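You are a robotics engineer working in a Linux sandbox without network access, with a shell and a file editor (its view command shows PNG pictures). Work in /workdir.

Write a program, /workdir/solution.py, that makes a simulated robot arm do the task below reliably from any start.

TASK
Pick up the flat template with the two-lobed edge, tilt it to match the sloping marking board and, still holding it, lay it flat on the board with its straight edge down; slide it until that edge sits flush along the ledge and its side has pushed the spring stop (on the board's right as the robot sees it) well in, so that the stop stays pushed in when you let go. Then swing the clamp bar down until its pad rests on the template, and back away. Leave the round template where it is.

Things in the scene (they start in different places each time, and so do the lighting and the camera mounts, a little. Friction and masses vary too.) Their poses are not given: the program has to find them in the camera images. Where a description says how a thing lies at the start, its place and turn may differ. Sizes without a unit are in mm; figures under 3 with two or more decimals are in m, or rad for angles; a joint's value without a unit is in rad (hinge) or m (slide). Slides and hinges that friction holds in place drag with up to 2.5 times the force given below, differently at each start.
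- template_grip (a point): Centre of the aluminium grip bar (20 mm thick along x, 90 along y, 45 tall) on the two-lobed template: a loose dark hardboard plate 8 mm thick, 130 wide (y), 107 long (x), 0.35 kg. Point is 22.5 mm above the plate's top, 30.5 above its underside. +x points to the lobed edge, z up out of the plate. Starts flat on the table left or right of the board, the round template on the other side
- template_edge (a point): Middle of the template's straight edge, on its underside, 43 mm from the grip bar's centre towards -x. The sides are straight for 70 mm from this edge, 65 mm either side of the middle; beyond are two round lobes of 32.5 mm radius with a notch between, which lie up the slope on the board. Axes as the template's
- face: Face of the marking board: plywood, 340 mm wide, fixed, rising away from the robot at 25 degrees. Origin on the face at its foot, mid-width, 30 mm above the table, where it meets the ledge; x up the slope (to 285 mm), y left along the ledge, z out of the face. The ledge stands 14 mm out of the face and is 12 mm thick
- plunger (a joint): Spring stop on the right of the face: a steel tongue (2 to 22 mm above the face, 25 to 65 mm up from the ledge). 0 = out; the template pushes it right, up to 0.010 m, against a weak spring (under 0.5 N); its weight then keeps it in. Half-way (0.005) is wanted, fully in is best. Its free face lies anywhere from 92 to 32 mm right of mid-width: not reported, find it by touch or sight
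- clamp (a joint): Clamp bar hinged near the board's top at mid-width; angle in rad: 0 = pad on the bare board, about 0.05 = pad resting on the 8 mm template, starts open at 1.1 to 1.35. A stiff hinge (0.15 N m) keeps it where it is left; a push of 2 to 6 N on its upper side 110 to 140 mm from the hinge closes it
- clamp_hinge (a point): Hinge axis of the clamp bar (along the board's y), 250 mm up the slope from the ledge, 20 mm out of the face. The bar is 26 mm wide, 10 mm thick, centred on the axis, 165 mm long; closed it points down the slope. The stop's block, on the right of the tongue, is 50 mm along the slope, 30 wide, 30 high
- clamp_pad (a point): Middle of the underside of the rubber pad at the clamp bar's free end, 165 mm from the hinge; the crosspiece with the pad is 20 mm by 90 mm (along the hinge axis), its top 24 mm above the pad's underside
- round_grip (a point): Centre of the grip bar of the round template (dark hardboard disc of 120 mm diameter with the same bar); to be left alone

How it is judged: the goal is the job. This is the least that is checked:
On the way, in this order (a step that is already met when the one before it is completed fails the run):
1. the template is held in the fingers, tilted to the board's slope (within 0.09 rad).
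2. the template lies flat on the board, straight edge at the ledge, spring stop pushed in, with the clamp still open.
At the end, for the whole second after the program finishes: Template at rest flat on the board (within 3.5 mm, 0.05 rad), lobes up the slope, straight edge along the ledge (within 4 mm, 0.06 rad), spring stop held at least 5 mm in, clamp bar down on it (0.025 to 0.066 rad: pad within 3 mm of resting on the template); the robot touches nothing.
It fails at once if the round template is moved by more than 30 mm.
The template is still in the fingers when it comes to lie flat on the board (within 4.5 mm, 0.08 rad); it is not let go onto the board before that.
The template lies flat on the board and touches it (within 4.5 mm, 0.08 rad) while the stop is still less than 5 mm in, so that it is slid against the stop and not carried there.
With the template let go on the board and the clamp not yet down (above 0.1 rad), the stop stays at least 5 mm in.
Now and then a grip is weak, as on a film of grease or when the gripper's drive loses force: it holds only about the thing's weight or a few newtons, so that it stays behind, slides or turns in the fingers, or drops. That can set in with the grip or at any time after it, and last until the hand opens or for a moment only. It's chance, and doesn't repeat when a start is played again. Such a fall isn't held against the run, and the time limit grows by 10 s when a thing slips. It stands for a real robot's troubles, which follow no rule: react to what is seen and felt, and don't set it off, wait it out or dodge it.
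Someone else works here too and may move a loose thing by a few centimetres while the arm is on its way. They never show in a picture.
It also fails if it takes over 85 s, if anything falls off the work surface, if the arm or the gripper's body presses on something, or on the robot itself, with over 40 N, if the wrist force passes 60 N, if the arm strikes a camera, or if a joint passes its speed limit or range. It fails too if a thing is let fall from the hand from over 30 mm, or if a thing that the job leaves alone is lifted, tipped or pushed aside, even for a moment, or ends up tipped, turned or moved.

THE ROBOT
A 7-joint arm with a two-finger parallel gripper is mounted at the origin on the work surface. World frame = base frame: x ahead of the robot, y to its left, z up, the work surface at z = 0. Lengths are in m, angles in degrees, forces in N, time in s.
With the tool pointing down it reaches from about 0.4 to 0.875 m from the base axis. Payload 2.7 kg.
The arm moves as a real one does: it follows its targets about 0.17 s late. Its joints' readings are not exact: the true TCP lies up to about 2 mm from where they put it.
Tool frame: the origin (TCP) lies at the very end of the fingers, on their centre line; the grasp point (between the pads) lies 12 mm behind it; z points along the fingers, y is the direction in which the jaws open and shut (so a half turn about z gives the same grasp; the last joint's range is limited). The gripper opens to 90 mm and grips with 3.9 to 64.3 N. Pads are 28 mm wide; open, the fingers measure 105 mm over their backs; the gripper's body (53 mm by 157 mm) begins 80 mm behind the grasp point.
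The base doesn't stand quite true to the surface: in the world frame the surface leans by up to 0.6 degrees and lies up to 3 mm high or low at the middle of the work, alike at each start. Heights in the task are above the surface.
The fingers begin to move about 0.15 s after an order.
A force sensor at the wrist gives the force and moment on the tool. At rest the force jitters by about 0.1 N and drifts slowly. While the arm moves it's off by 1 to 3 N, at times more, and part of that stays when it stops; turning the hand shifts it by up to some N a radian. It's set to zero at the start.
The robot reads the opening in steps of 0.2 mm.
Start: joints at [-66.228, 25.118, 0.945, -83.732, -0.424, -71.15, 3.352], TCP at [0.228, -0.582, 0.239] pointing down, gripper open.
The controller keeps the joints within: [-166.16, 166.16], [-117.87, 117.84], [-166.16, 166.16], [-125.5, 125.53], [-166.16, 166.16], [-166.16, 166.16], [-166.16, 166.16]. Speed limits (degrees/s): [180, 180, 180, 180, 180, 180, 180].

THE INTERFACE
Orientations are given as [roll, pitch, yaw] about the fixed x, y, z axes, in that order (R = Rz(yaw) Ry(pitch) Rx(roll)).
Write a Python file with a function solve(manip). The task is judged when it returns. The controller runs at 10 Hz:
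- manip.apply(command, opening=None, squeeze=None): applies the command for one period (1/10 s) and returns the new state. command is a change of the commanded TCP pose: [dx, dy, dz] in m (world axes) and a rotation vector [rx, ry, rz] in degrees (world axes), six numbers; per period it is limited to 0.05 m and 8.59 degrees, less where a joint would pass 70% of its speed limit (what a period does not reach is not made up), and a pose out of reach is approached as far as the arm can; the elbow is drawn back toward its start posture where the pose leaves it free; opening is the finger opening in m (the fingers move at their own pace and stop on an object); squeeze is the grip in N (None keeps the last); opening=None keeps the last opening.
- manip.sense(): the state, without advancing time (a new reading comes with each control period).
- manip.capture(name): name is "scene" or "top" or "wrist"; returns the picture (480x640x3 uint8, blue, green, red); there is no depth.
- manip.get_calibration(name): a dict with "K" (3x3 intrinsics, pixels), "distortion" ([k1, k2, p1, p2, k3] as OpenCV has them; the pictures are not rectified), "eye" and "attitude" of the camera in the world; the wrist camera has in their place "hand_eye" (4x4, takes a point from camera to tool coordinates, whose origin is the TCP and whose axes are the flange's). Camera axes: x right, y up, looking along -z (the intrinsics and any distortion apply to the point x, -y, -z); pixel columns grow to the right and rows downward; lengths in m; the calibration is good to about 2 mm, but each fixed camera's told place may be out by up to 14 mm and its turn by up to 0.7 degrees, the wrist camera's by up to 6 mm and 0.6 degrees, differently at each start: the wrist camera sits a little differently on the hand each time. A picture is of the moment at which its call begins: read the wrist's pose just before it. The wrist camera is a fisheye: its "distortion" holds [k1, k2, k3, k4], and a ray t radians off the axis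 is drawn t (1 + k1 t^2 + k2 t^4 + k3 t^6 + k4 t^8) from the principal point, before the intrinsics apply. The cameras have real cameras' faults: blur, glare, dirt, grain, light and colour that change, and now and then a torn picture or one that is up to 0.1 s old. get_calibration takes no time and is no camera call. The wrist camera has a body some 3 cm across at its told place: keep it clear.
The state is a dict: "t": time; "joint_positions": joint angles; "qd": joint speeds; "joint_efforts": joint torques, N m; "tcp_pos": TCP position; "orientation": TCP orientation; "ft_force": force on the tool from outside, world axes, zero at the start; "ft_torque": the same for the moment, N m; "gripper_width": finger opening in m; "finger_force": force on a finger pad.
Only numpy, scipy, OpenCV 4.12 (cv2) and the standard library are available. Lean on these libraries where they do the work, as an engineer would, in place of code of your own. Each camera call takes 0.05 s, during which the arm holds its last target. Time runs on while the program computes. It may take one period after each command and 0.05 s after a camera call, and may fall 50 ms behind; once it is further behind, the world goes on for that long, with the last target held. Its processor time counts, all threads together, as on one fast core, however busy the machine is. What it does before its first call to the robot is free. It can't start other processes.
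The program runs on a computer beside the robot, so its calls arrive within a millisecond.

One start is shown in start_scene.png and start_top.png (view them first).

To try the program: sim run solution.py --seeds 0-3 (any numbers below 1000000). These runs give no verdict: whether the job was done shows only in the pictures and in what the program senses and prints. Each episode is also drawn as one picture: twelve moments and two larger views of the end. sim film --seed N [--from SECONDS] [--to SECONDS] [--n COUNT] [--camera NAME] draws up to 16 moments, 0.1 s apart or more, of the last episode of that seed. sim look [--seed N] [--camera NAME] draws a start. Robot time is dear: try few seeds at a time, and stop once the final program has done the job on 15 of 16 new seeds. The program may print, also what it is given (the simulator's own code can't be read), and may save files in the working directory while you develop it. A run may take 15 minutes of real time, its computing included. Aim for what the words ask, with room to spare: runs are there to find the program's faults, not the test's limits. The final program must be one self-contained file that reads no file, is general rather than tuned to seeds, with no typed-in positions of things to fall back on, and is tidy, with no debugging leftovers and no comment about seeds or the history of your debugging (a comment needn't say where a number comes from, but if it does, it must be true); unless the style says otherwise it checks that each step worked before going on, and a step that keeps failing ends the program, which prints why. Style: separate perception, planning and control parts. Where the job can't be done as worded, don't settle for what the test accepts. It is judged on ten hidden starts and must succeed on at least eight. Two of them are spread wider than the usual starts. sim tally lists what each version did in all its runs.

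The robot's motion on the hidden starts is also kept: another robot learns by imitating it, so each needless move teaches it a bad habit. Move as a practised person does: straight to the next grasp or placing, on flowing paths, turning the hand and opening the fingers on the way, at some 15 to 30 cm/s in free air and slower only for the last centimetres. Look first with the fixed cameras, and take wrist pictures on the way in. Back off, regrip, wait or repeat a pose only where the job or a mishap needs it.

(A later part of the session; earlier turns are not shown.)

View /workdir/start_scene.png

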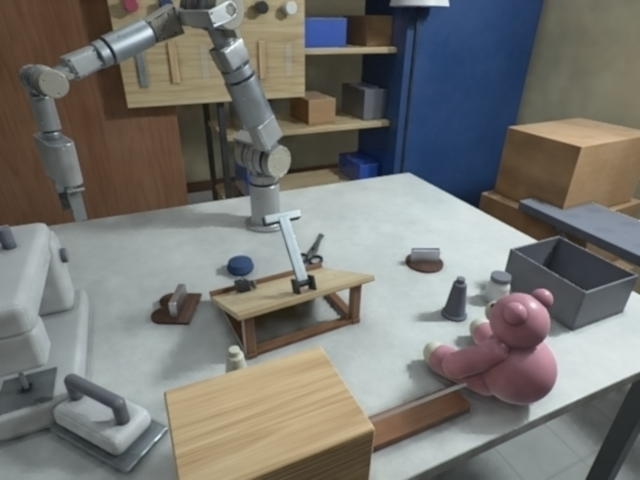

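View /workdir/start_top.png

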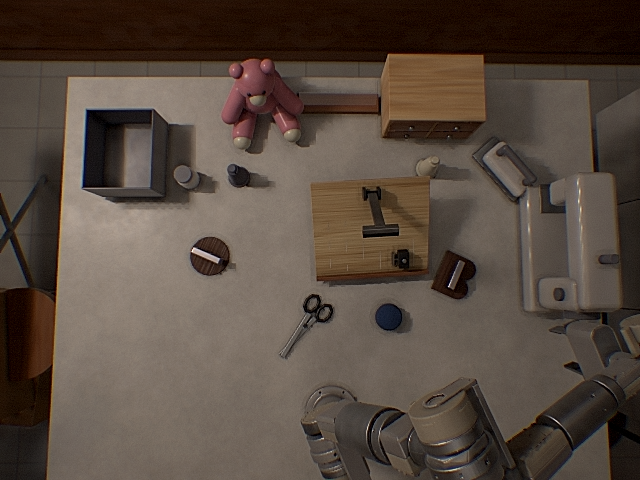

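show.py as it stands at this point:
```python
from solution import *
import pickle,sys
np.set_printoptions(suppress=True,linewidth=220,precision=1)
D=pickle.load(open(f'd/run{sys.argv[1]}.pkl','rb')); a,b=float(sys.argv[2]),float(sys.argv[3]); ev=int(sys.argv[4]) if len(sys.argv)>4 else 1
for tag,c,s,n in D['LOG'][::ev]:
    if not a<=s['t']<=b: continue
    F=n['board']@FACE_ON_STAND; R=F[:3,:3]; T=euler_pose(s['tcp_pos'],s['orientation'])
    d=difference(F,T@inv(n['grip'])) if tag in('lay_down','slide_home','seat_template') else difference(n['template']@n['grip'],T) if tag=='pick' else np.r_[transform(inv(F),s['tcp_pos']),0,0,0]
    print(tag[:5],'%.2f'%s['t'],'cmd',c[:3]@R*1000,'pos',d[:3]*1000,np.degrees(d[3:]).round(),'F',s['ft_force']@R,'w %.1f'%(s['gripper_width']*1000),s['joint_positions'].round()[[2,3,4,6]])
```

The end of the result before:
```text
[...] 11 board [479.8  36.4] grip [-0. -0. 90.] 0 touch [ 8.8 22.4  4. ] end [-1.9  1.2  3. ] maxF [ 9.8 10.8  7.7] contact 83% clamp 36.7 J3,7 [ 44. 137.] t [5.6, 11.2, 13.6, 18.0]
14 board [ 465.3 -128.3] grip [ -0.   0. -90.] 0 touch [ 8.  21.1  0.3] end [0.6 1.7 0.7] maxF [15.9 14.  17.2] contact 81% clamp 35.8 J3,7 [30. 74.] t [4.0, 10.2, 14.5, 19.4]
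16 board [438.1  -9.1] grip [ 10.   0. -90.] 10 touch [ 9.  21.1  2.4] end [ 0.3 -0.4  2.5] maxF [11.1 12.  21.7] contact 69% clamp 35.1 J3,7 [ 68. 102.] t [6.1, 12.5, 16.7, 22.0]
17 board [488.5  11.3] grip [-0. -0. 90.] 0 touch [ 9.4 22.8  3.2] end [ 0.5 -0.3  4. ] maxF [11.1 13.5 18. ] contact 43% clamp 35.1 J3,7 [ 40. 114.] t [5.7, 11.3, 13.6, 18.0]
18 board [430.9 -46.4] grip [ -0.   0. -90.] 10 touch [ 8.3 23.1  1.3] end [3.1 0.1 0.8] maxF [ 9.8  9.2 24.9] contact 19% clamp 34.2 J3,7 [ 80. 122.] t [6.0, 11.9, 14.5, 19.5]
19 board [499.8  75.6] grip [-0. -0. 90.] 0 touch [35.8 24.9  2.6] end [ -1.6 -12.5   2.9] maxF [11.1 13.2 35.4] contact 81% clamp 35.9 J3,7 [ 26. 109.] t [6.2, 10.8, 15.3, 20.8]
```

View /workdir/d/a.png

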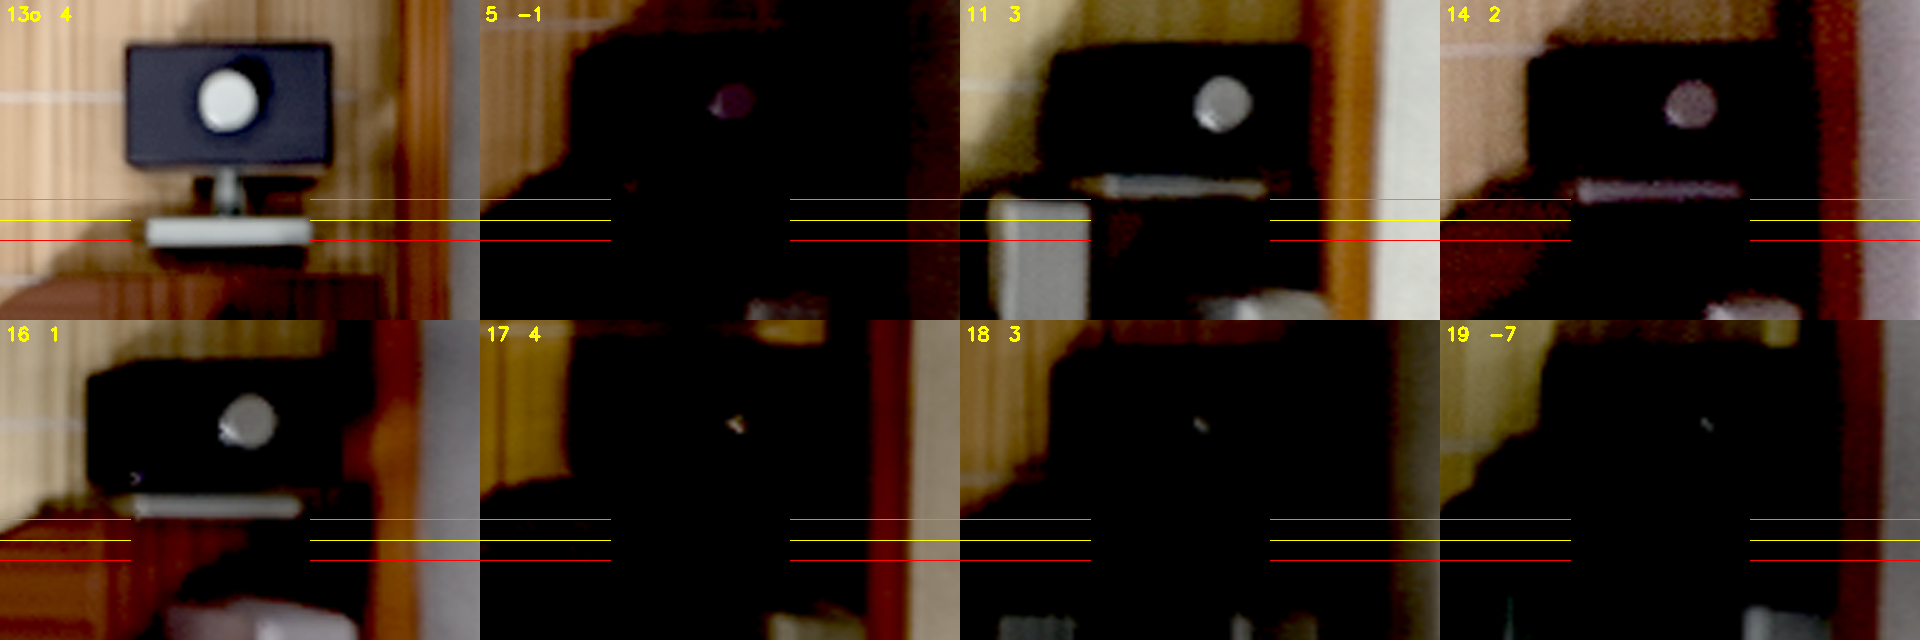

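```bash
cd /workdir; python3 vis.py 5:1.3,2,2.7,3.5,5,8.5,10,12 19:4,5,7,8,8.5,9,9.5,10,10.3,10.7,14.5,15.5; python3 show.py 19 9 15.6;  python3 show.py 14 10 14.6 2
```

View /workdir/d/a.png

```text
lay_d 9.04 cmd [  0.6 -15.6  -0.2] pos [  5.3 237.7  30.4] [ 1.  0. -3.] F [-3.2 -0.6 -3.3] w 19.9 [   8. -113.  -43.   -8.]
lay_d 9.19 cmd [ -0.3 -17.2   0.2] pos [  5.8 216.4  25.9] [ 0.  0. -1.] F [-3.2 -1.4 -3.6] w 19.9 [   7. -114.  -44.  -11.]
lay_d 9.29 cmd [ -0.3 -17.1   0.2] pos [  6.1 203.3  25. ] [ 0. -0. -0.] F [-3.6 -0.4 -3.6] w 19.9 [   6. -115.  -44.  -13.]
lay_d 9.39 cmd [ -0.3 -17.1   0.2] pos [  6.3 185.1  24.4] [ 0. -0.  0.] F [-1.4 -0.9 -4.4] w 19.9 [   5. -116.  -44.  -14.]
lay_d 9.54 cmd [ -0.3 -17.1   0.2] pos [  5.4 159.4  24.1] [-0. -0.  0.] F [-2.6 -1.9 -4.2] w 19.9 [   3. -118.  -43.  -16.]
lay_d 9.64 cmd [ -0.3 -17.    0.2] pos [  5.2 147.4  24.2] [ 0. -0.  0.] F [-2.2 -0.1 -4.6] w 19.9 [   2. -119.  -42.  -18.]
lay_d 9.74 cmd [ -0.3 -17.    0.2] pos [  4.7 131.6  24.2] [ 0. -0.  0.] F [-2.4 -1.  -3.3] w 19.9 [   1. -120.  -42.  -19.]
lay_d 9.89 cmd [ -0.3 -17.    0.2] pos [  4.  108.   24.4] [-0. -0. -0.] F [-2.5 -1.4 -3.8] w 19.9 [  -0. -122.  -41.  -22.]
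lay_d 9.99 cmd [ -0.3 -17.    0.2] pos [ 3.9 96.2 24.5] [ 0. -0.  0.] F [-3.4 -0.6 -4.8] w 19.9 [  -1. -122.  -40.  -24.]
lay_d 10.09 cmd [  0.  -15.7  -0.3] pos [ 3.5 80.6 24.7] [ 0. -0.  0.] F [-3.  -0.9 -2.9] w 19.9 [  -2. -123.  -39.  -27.]
lay_d 10.24 cmd [  1.3 -11.5  -2. ] pos [ 3.  58.3 24.5] [-0.  0. -0.] F [-4.  -2.1 -3.2] w 19.9 [  -3. -124.  -37.  -30.]
lay_d 10.34 cmd [ 1.6 -7.3 -2.8] pos [ 3.8 48.9 23.6] [ 0. -0.  0.] F [-2.8 -1.5 -3.7] w 19.9 [  -4. -124.  -35.  -33.]
lay_d 10.44 cmd [ 1.7 -3.1 -3.4] pos [ 5.9 40.2 22.5] [ 0. -0. -0.] F [-2.1 -1.9 -3.9] w 19.9 [  -4. -124.  -34.  -35.]
lay_d 10.59 cmd [-1.3 -0.9 -2.2] pos [37.4 37.3  6.3] [ 0. -0.  1.] F [-3.  -1.2 -3.8] w 19.9 [  -5. -124.  -33.  -37.]
lay_d 10.69 cmd [-5.1 -1.2  0.2] pos [36.1 34.   3.3] [ 0. -0.  0.] F [-2.3 -0.4 -0.4] w 19.9 [  -6. -124.  -32.  -37.]
lay_d 10.79 cmd [-7.5 -1.3  1.6] pos [35.8 33.9  2.6] [ 0. -0.  0.] F [0.5 0.  8.5] w 19.9 [  -7. -124.  -31.  -38.]
slide 10.89 cmd [-1.  -1.   0.8] pos [32.7 33.2  2.7] [ 0. -0. -0.] F [-2.3 -0.4 -3.4] w 19.9 [  -9. -124.  -30.  -39.]
slide 10.99 cmd [-2.5 -2.5 -0.1] pos [27.6 31.5  2.9] [ 0. -0. -0.] F [-3.  -1.7 -3.7] w 19.9 [ -11. -124.  -28.  -40.]
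slide 11.09 cmd [-2.5 -2.5 -0.2] pos [23.9 30.6  2.9] [ 0. -0.  0.] F [-2.5 -1.1 -2.7] w 19.9 [ -12. -125.  -26.  -41.]
slide 11.19 cmd [-2.5 -2.5 -0.1] pos [21.4 28.9  2.9] [ 0. -0.  0.] F [-2.2 -0.7 -2.3] w 19.9 [ -13. -125.  -24.  -43.]
slide 11.29 cmd [-2.5 -2.5 -0.1] pos [19.  26.6  2.8] [ 0. -0.  0.] F [-1.9 -0.4 -2. ] w 19.9 [ -14. -125.  -22.  -45.]
slide 11.39 cmd [-2.5 -2.5 -0.1] pos [16.7 24.3  2.7] [ 0. -0.  0.] F [-2.  -0.2 -1.5] w 19.9 [ -16. -125.  -20.  -48.]
slide 11.49 cmd [-2.  -2.1 -0.1] pos [14.5 22.   2.7] [ 0. -0.  0.] F [-2.1 -0.3 -0.3] w 19.9 [ -17. -125.  -17.  -50.]
slide 11.59 cmd [-1.6 -1.7 -0. ] pos [12.5 19.9  2.7] [ 0. -0.  0.] F [-1.8  0.1  1.2] w 19.9 [ -18. -125.  -15.  -52.]
slide 11.69 cmd [-1.3 -1.3 -0. ] pos [10.8 18.   2.7] [ 0. -0.  0.] F [-1.8  0.2  1. ] w 19.9 [ -19. -125.  -13.  -54.]
slide 11.79 cmd [-1.  -1.1 -0. ] pos [ 9.4 16.5  2.7] [ 0. -0.  0.] F [-1.2  0.   1.4] w 19.9 [ -20. -125.  -11.  -56.]
slide 11.89 cmd [-0.9 -0.9  0. ] pos [ 8.3 15.4  2.6] [ 0. -0.  0.] F [-0.4  0.6  5.3] w 19.9 [ -20. -125.  -10.  -58.]
slide 11.99 cmd [-0.9 -0.9  0.1] pos [ 7.2 14.6  2.6] [ 0. -0.  0.] F [-0.   0.9  7.2] w 19.9 [ -21. -125.   -8.  -59.]
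slide 12.09 cmd [-0.9 -0.9  0.2] pos [ 6.  13.7  2.7] [ 0. -0.  0.] F [-0.6  1.1  6. ] w 19.9 [ -21. -125.   -7.  -60.]
slide 12.19 cmd [-0.9 -0.9  0.1] pos [ 4.8 12.7  2.7] [ 0. -0.  0.] F [-1.   0.4  4.1] w 19.9 [ -21. -125.   -6.  -61.]
slide 12.29 cmd [-0.9 -0.9  0.1] pos [ 3.4 11.6  2.7] [ 0. -0.  0.] F [-0.7  0.7  5.3] w 19.9 [ -22. -125.   -5.  -62.]
slide 12.39 cmd [-0.9 -0.9  0.1] pos [ 2.1 10.5  2.7] [ 0. -0.  0.] F [-0.7  0.9  5.1] w 19.9 [ -22. -125.   -4.  -63.]
slide 12.49 cmd [-0.9 -0.9  0.1] pos [1.  9.6 2.8] [ 0. -0.  0.] F [-0.3  0.8  4.7] w 19.9 [ -22. -125.   -3.  -65.]
slide 12.59 cmd [-0.9 -0.9  0.1] pos [-0.3  8.7  2.8] [ 0. -0.  0.] F [-0.6  0.9  4.6] w 19.9 [ -23. -125.   -2.  -66.]
slide 12.69 cmd [-0.9 -0.9  0.1] pos [-1.3  7.8  2.8] [ 0. -0.  0.] F [0.7 1.7 2.8] w 19.9 [ -23. -125.   -1.  -67.]
slide 12.79 cmd [-0.9 -0.9  0. ] pos [-1.4  7.3  2.7] [ 0. -0.  0.] F [ 4.4  2.  -0.3] w 19.9 [ -23. -125.    0.  -68.]
slide 12.94 cmd [ 1.2 -0.9 -0. ] pos [-1.4  6.   2.8] [ 0. -0.  0.] F [ 6.8  2.6 -1.5] w 19.9 [ -24. -125.    2.  -69.]
slide 13.04 cmd [ 0.4 -0.9 -0.1] pos [-1.5  5.8  2.8] [ 0. -0.  0.] F [ 8.2  1.4 -0.8] w 19.9 [ -24. -125.    2.  -69.]
slide 13.14 cmd [ 0.5 -0.9 -0.1] pos [-1.4  5.7  2.7] [ 0. -0.  0.] F [8.3 4.2 0.9] w 19.9 [ -24. -125.    2.  -69.]
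slide 13.29 cmd [ 0.5 -0.9 -0. ] pos [-1.3  4.1  2.6] [ 0. -0.  0.] F [ 5.3  5.7 10.3] w 19.9 [ -24. -125.    2.  -70.]
slide 13.39 cmd [ 0.3 -0.4  0.3] pos [-1.3  3.4  2.6] [ 0. -0.  0.] F [ 1.1  9.8 24.7] w 19.9 [ -24. -125.    2.  -70.]
slide 13.49 cmd [ 0.1 -0.4  0.4] pos [-1.2  3.1  2.6] [ 0. -0.  0.] F [-0.3 11.7 31.2] w 19.9 [ -24. -125.    2.  -70.]
slide 13.64 cmd [-0.  -0.4  0.4] pos [-1.2  3.   2.6] [ 0. -0.  0.] F [-0.1 11.8 31.8] w 19.9 [ -24. -125.    2.  -70.]
slide 13.74 cmd [ 0.  -0.4  0.4] pos [-1.2  2.9  2.6] [ 0. -0.  0.] F [ 1.4  9.9 22.5] w 19.9 [ -24. -125.    2.  -70.]
slide 13.84 cmd [ 0.1 -0.4  0.4] pos [-1.1  2.6  2.6] [ 0. -0.  0.] F [ 2.2  8.3 19.5] w 19.9 [ -24. -125.    2.  -70.]
slide 13.99 cmd [ 0.1 -0.4  0.4] pos [-1.2  1.9  2.6] [ 0. -0.  0.] F [ 3.7  6.2 13.9] w 19.9 [ -24. -125.    2.  -70.]
slide 14.09 cmd [ 0.2 -0.4  0.4] pos [-1.2  1.3  2.7] [ 0. -0.  0.] F [4.3 4.9 8.7] w 19.9 [ -24. -125.    2.  -70.]
slide 14.19 cmd [ 0.3 -0.4  0.2] pos [-1.4  0.4  2.7] [ 0. -0.  0.] F [5.2 1.  0.9] w 20.0 [ -24. -125.    2.  -70.]
slide 14.34 cmd [ 0.3 -0.9 -0. ] pos [-1.5 -1.   2.6] [ 0. -0.  0.] F [5.7 1.4 0.6] w 20.0 [ -24. -125.    2.  -71.]
slide 14.44 cmd [ 0.4 -0.9 -0. ] pos [-1.5 -2.3  2.6] [-0. -0.  0.] F [ 4.5  1.2 -0.2] w 19.9 [ -24. -125.    2.  -71.]
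slide 14.54 cmd [ 0.3 -0.9 -0. ] pos [-1.5 -3.8  2.7] [-0. -0.  0.] F [ 1.6  5.4 -2.6] w 19.9 [ -24. -125.    2.  -71.]
slide 14.69 cmd [ 0.1 -0.9 -0.1] pos [-1.5 -4.6  2.8] [-0. -0.  0.] F [-0.3  7.9 -0.9] w 19.9 [ -24. -125.    2.  -71.]
slide 14.79 cmd [-0.   1.8 -0.1] pos [-1.5 -4.6  2.8] [-0. -0.  0.] F [-0.5  8.4  0.3] w 19.9 [ -24. -125.    3.  -71.]
slide 14.89 cmd [-0.   0.8 -0. ] pos [-1.5 -4.6  2.8] [-0. -0.  0.] F [0.3 7.6 0.3] w 19.9 [ -24. -125.    3.  -71.]
slide 14.99 cmd [ 0.   0.7 -0. ] pos [-1.5 -4.5  2.8] [-0. -0.  0.] F [ 0.7  7.1 -0.1] w 19.9 [ -24. -125.    3.  -71.]
slide 15.09 cmd [ 0.1  0.7 -0. ] pos [-1.5 -4.4  2.8] [-0. -0.  0.] F [ 2.4  4.7 -3.2] w 19.9 [ -24. -125.    3.  -71.]
slide 15.19 cmd [ 0.2  0.4 -0.1] pos [-1.5 -3.8  2.8] [-0. -0.  0.] F [ 4.1  2.5 -4.6] w 19.9 [ -24. -125.    3.  -71.]
slide 15.29 cmd [ 0.3  0.2 -0.2] pos [-1.6 -3.5  2.9] [ 0. -0.  0.] F [ 5.3  0.6 -4.4] w 19.9 [ -24. -125.    3.  -71.]
relea 15.39 cmd [0. 0. 0.] pos [42.9  1.9 24.2] [0. 0. 0.] F [ 5.6  0.4 -4.5] w 19.9 [ -24. -125.    3.  -71.]
relea 15.49 cmd [0. 0. 0.] pos [41.7  1.4 24.2] [0. 0. 0.] F [-0.2 -0.7 -0.4] w 22.5 [ -24. -125.    3.  -71.]
relea 15.59 cmd [0. 0. 0.] pos [40.3  1.  24.2] [0. 0. 0.] F [-0.8 -1.3 -0.1] w 32.9 [ -24. -125.    3.  -71.]
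lay_d 10.06 cmd [-0.   0.  -0.4] pos [ 8.  -0.8  0.6] [-0.  0. -0.] F [-1.5  0.4 -3.3] w 20.0 [ -12. -124.   43.   31.]
slide 10.26 cmd [-1.8 -2.5  0.8] pos [ 7.9 -1.   0.1] [-0.  0. -0.] F [-1.8  0.7  0.1] w 19.9 [ -12. -124.   44.   30.]
slide 10.46 cmd [-1.2 -2.5 -0.1] pos [ 7.3 -5.1  0.3] [-0. -0. -0.] F [-1.8  0.3 -3.6] w 19.9 [ -12. -124.   44.   29.]
slide 10.66 cmd [-0.9 -2.4 -0.1] pos [  5.5 -11.2   0.1] [-0. -0. -0.] F [-0.9  0.5 -2.3] w 19.9 [ -12. -124.   45.   28.]
slide 10.86 cmd [-0.9 -1.5 -0.1] pos [  3.2 -14.6  -0.1] [-0. -0. -0.] F [-0.7  1.6 -0.7] w 19.9 [ -11. -124.   45.   27.]
slide 11.06 cmd [-0.9 -1.  -0.1] pos [  1.8 -17.6  -0.2] [-0. -0. -0.] F [-0.3  2.1  0.8] w 19.9 [ -11. -124.   45.   26.]
slide 11.26 cmd [-0.9 -0.9 -0. ] pos [  1.1 -19.3  -0.4] [-0. -0. -0.] F [4.1 3.9 1.9] w 19.9 [ -11. -124.   46.   25.]
slide 11.46 cmd [ 1.2 -0.9 -0. ] pos [  0.7 -19.8  -0.4] [-0. -0.  0.] F [ 7.4  5.8 -0.8] w 19.9 [ -11. -124.   46.   24.]
slide 11.66 cmd [ 0.5 -0.9  0.1] pos [  0.4 -20.   -0.5] [-0. -0.  0.] F [14.5  7.3  6.7] w 19.9 [ -11. -124.   46.   24.]
slide 11.86 cmd [ 0.5 -0.4  0.2] pos [  0.4 -19.8  -0.5] [ 0. -0.  0.] F [ 9.9  7.5 11.1] w 19.9 [ -11. -124.   46.   24.]
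slide 12.06 cmd [ 0.4 -0.4  0.3] pos [  0.4 -19.7  -0.5] [ 0. -0.  0.] F [ 5.1  4.3 13.9] w 19.9 [ -11. -124.   46.   24.]
slide 12.26 cmd [ 0.2 -0.4  0.3] pos [  0.4 -19.7  -0.4] [ 0. -0.  0.] F [3.3 3.1 9.5] w 19.9 [ -11. -124.   46.   24.]
slide 12.46 cmd [ 0.2 -0.9  0.1] pos [  0.5 -19.8  -0.4] [0. 0. 0.] F [4.4 4.4 3.1] w 19.9 [ -11. -124.   46.   24.]
slide 12.66 cmd [ 0.2 -0.9  0.1] pos [  0.5 -19.7  -0.3] [0. 0. 0.] F [3.9 6.5 5. ] w 19.9 [ -11. -124.   46.   24.]
slide 12.86 cmd [ 0.2 -0.9  0.1] pos [  0.5 -19.9  -0.2] [ 1.  0. -0.] F [3.9 9.6 7. ] w 20.0 [ -11. -124.   46.   24.]
slide 13.06 cmd [ 0.1 -0.9  0.2] pos [  0.4 -20.5  -0.1] [ 1.  0. -0.] F [ 2.8 11.2  7.6] w 20.0 [ -11. -123.   46.   24.]
slide 13.31 cmd [ 0.1 -0.9  0.2] pos [  0.2 -21.    0.1] [ 1.  0. -0.] F [ 2.8 13.1  8.3] w 20.0 [ -11. -123.   46.   24.]
slide 13.51 cmd [0.1 0.8 0.2] pos [  0.2 -21.2   0.2] [1. 0. 0.] F [ 2.5 13.7  8.7] w 20.0 [ -11. -123.   46.   24.]
slide 13.71 cmd [0.2 0.8 0.2] pos [  0.1 -21.5   0.4] [ 1.  0. -0.] F [ 6.  11.8  4.3] w 20.0 [ -11. -123.   46.   24.]
slide 13.91 cmd [ 0.3  0.6 -0. ] pos [  0.1 -21.4   0.7] [ 1.  0. -0.] F [ 6.3  7.  -0.2] w 20.0 [ -11. -123.   46.   24.]
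slide 14.11 cmd [ 0.3  0.4 -0.1] pos [  0.3 -20.9   0.8] [ 1.  0. -0.] F [ 5.7  5.4 -1.8] w 20.0 [ -11. -123.   46.   25.]
slide 14.31 cmd [ 0.2  0.3 -0.1] pos [  0.5 -20.6   0.8] [ 1.  0. -0.] F [ 4.8  4.6 -2.3] w 20.0 [ -12. -123.   46.   25.]
slide 14.51 cmd [ 0.2  0.2 -0.1] pos [  0.6 -20.3   0.7] [ 1.  0. -0.] F [ 4.1  4.1 -2.5] w 20.0 [ -12. -123.   45.   25.]
```

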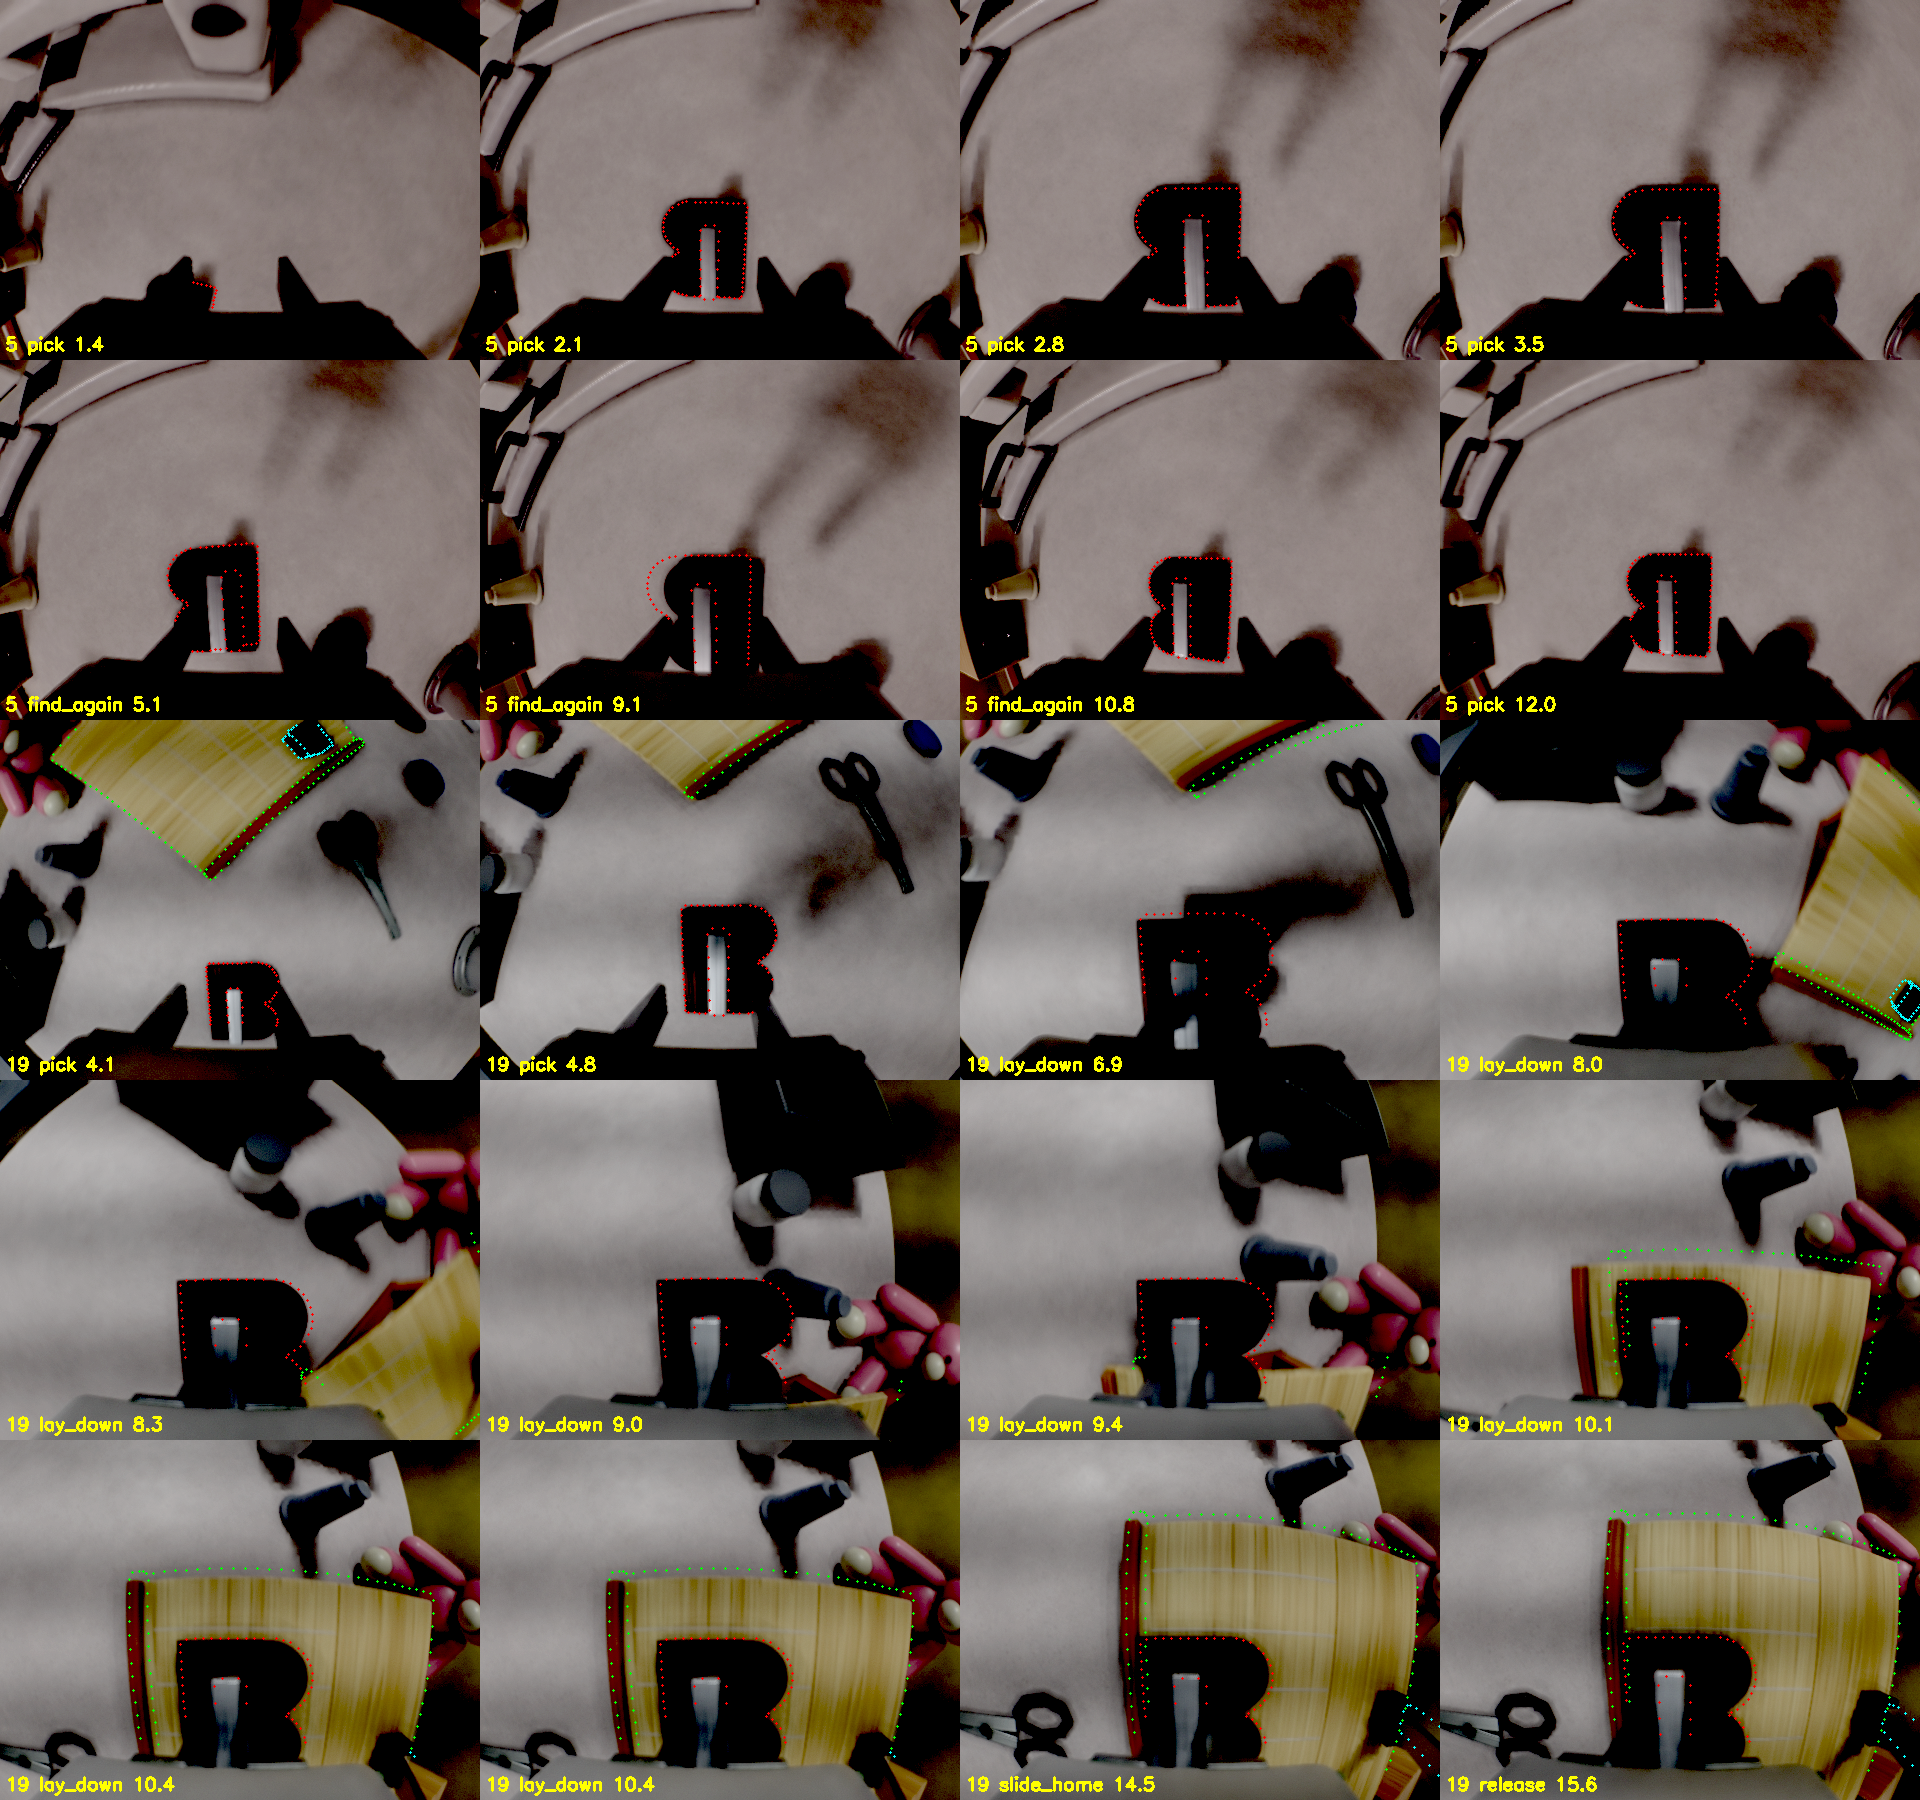

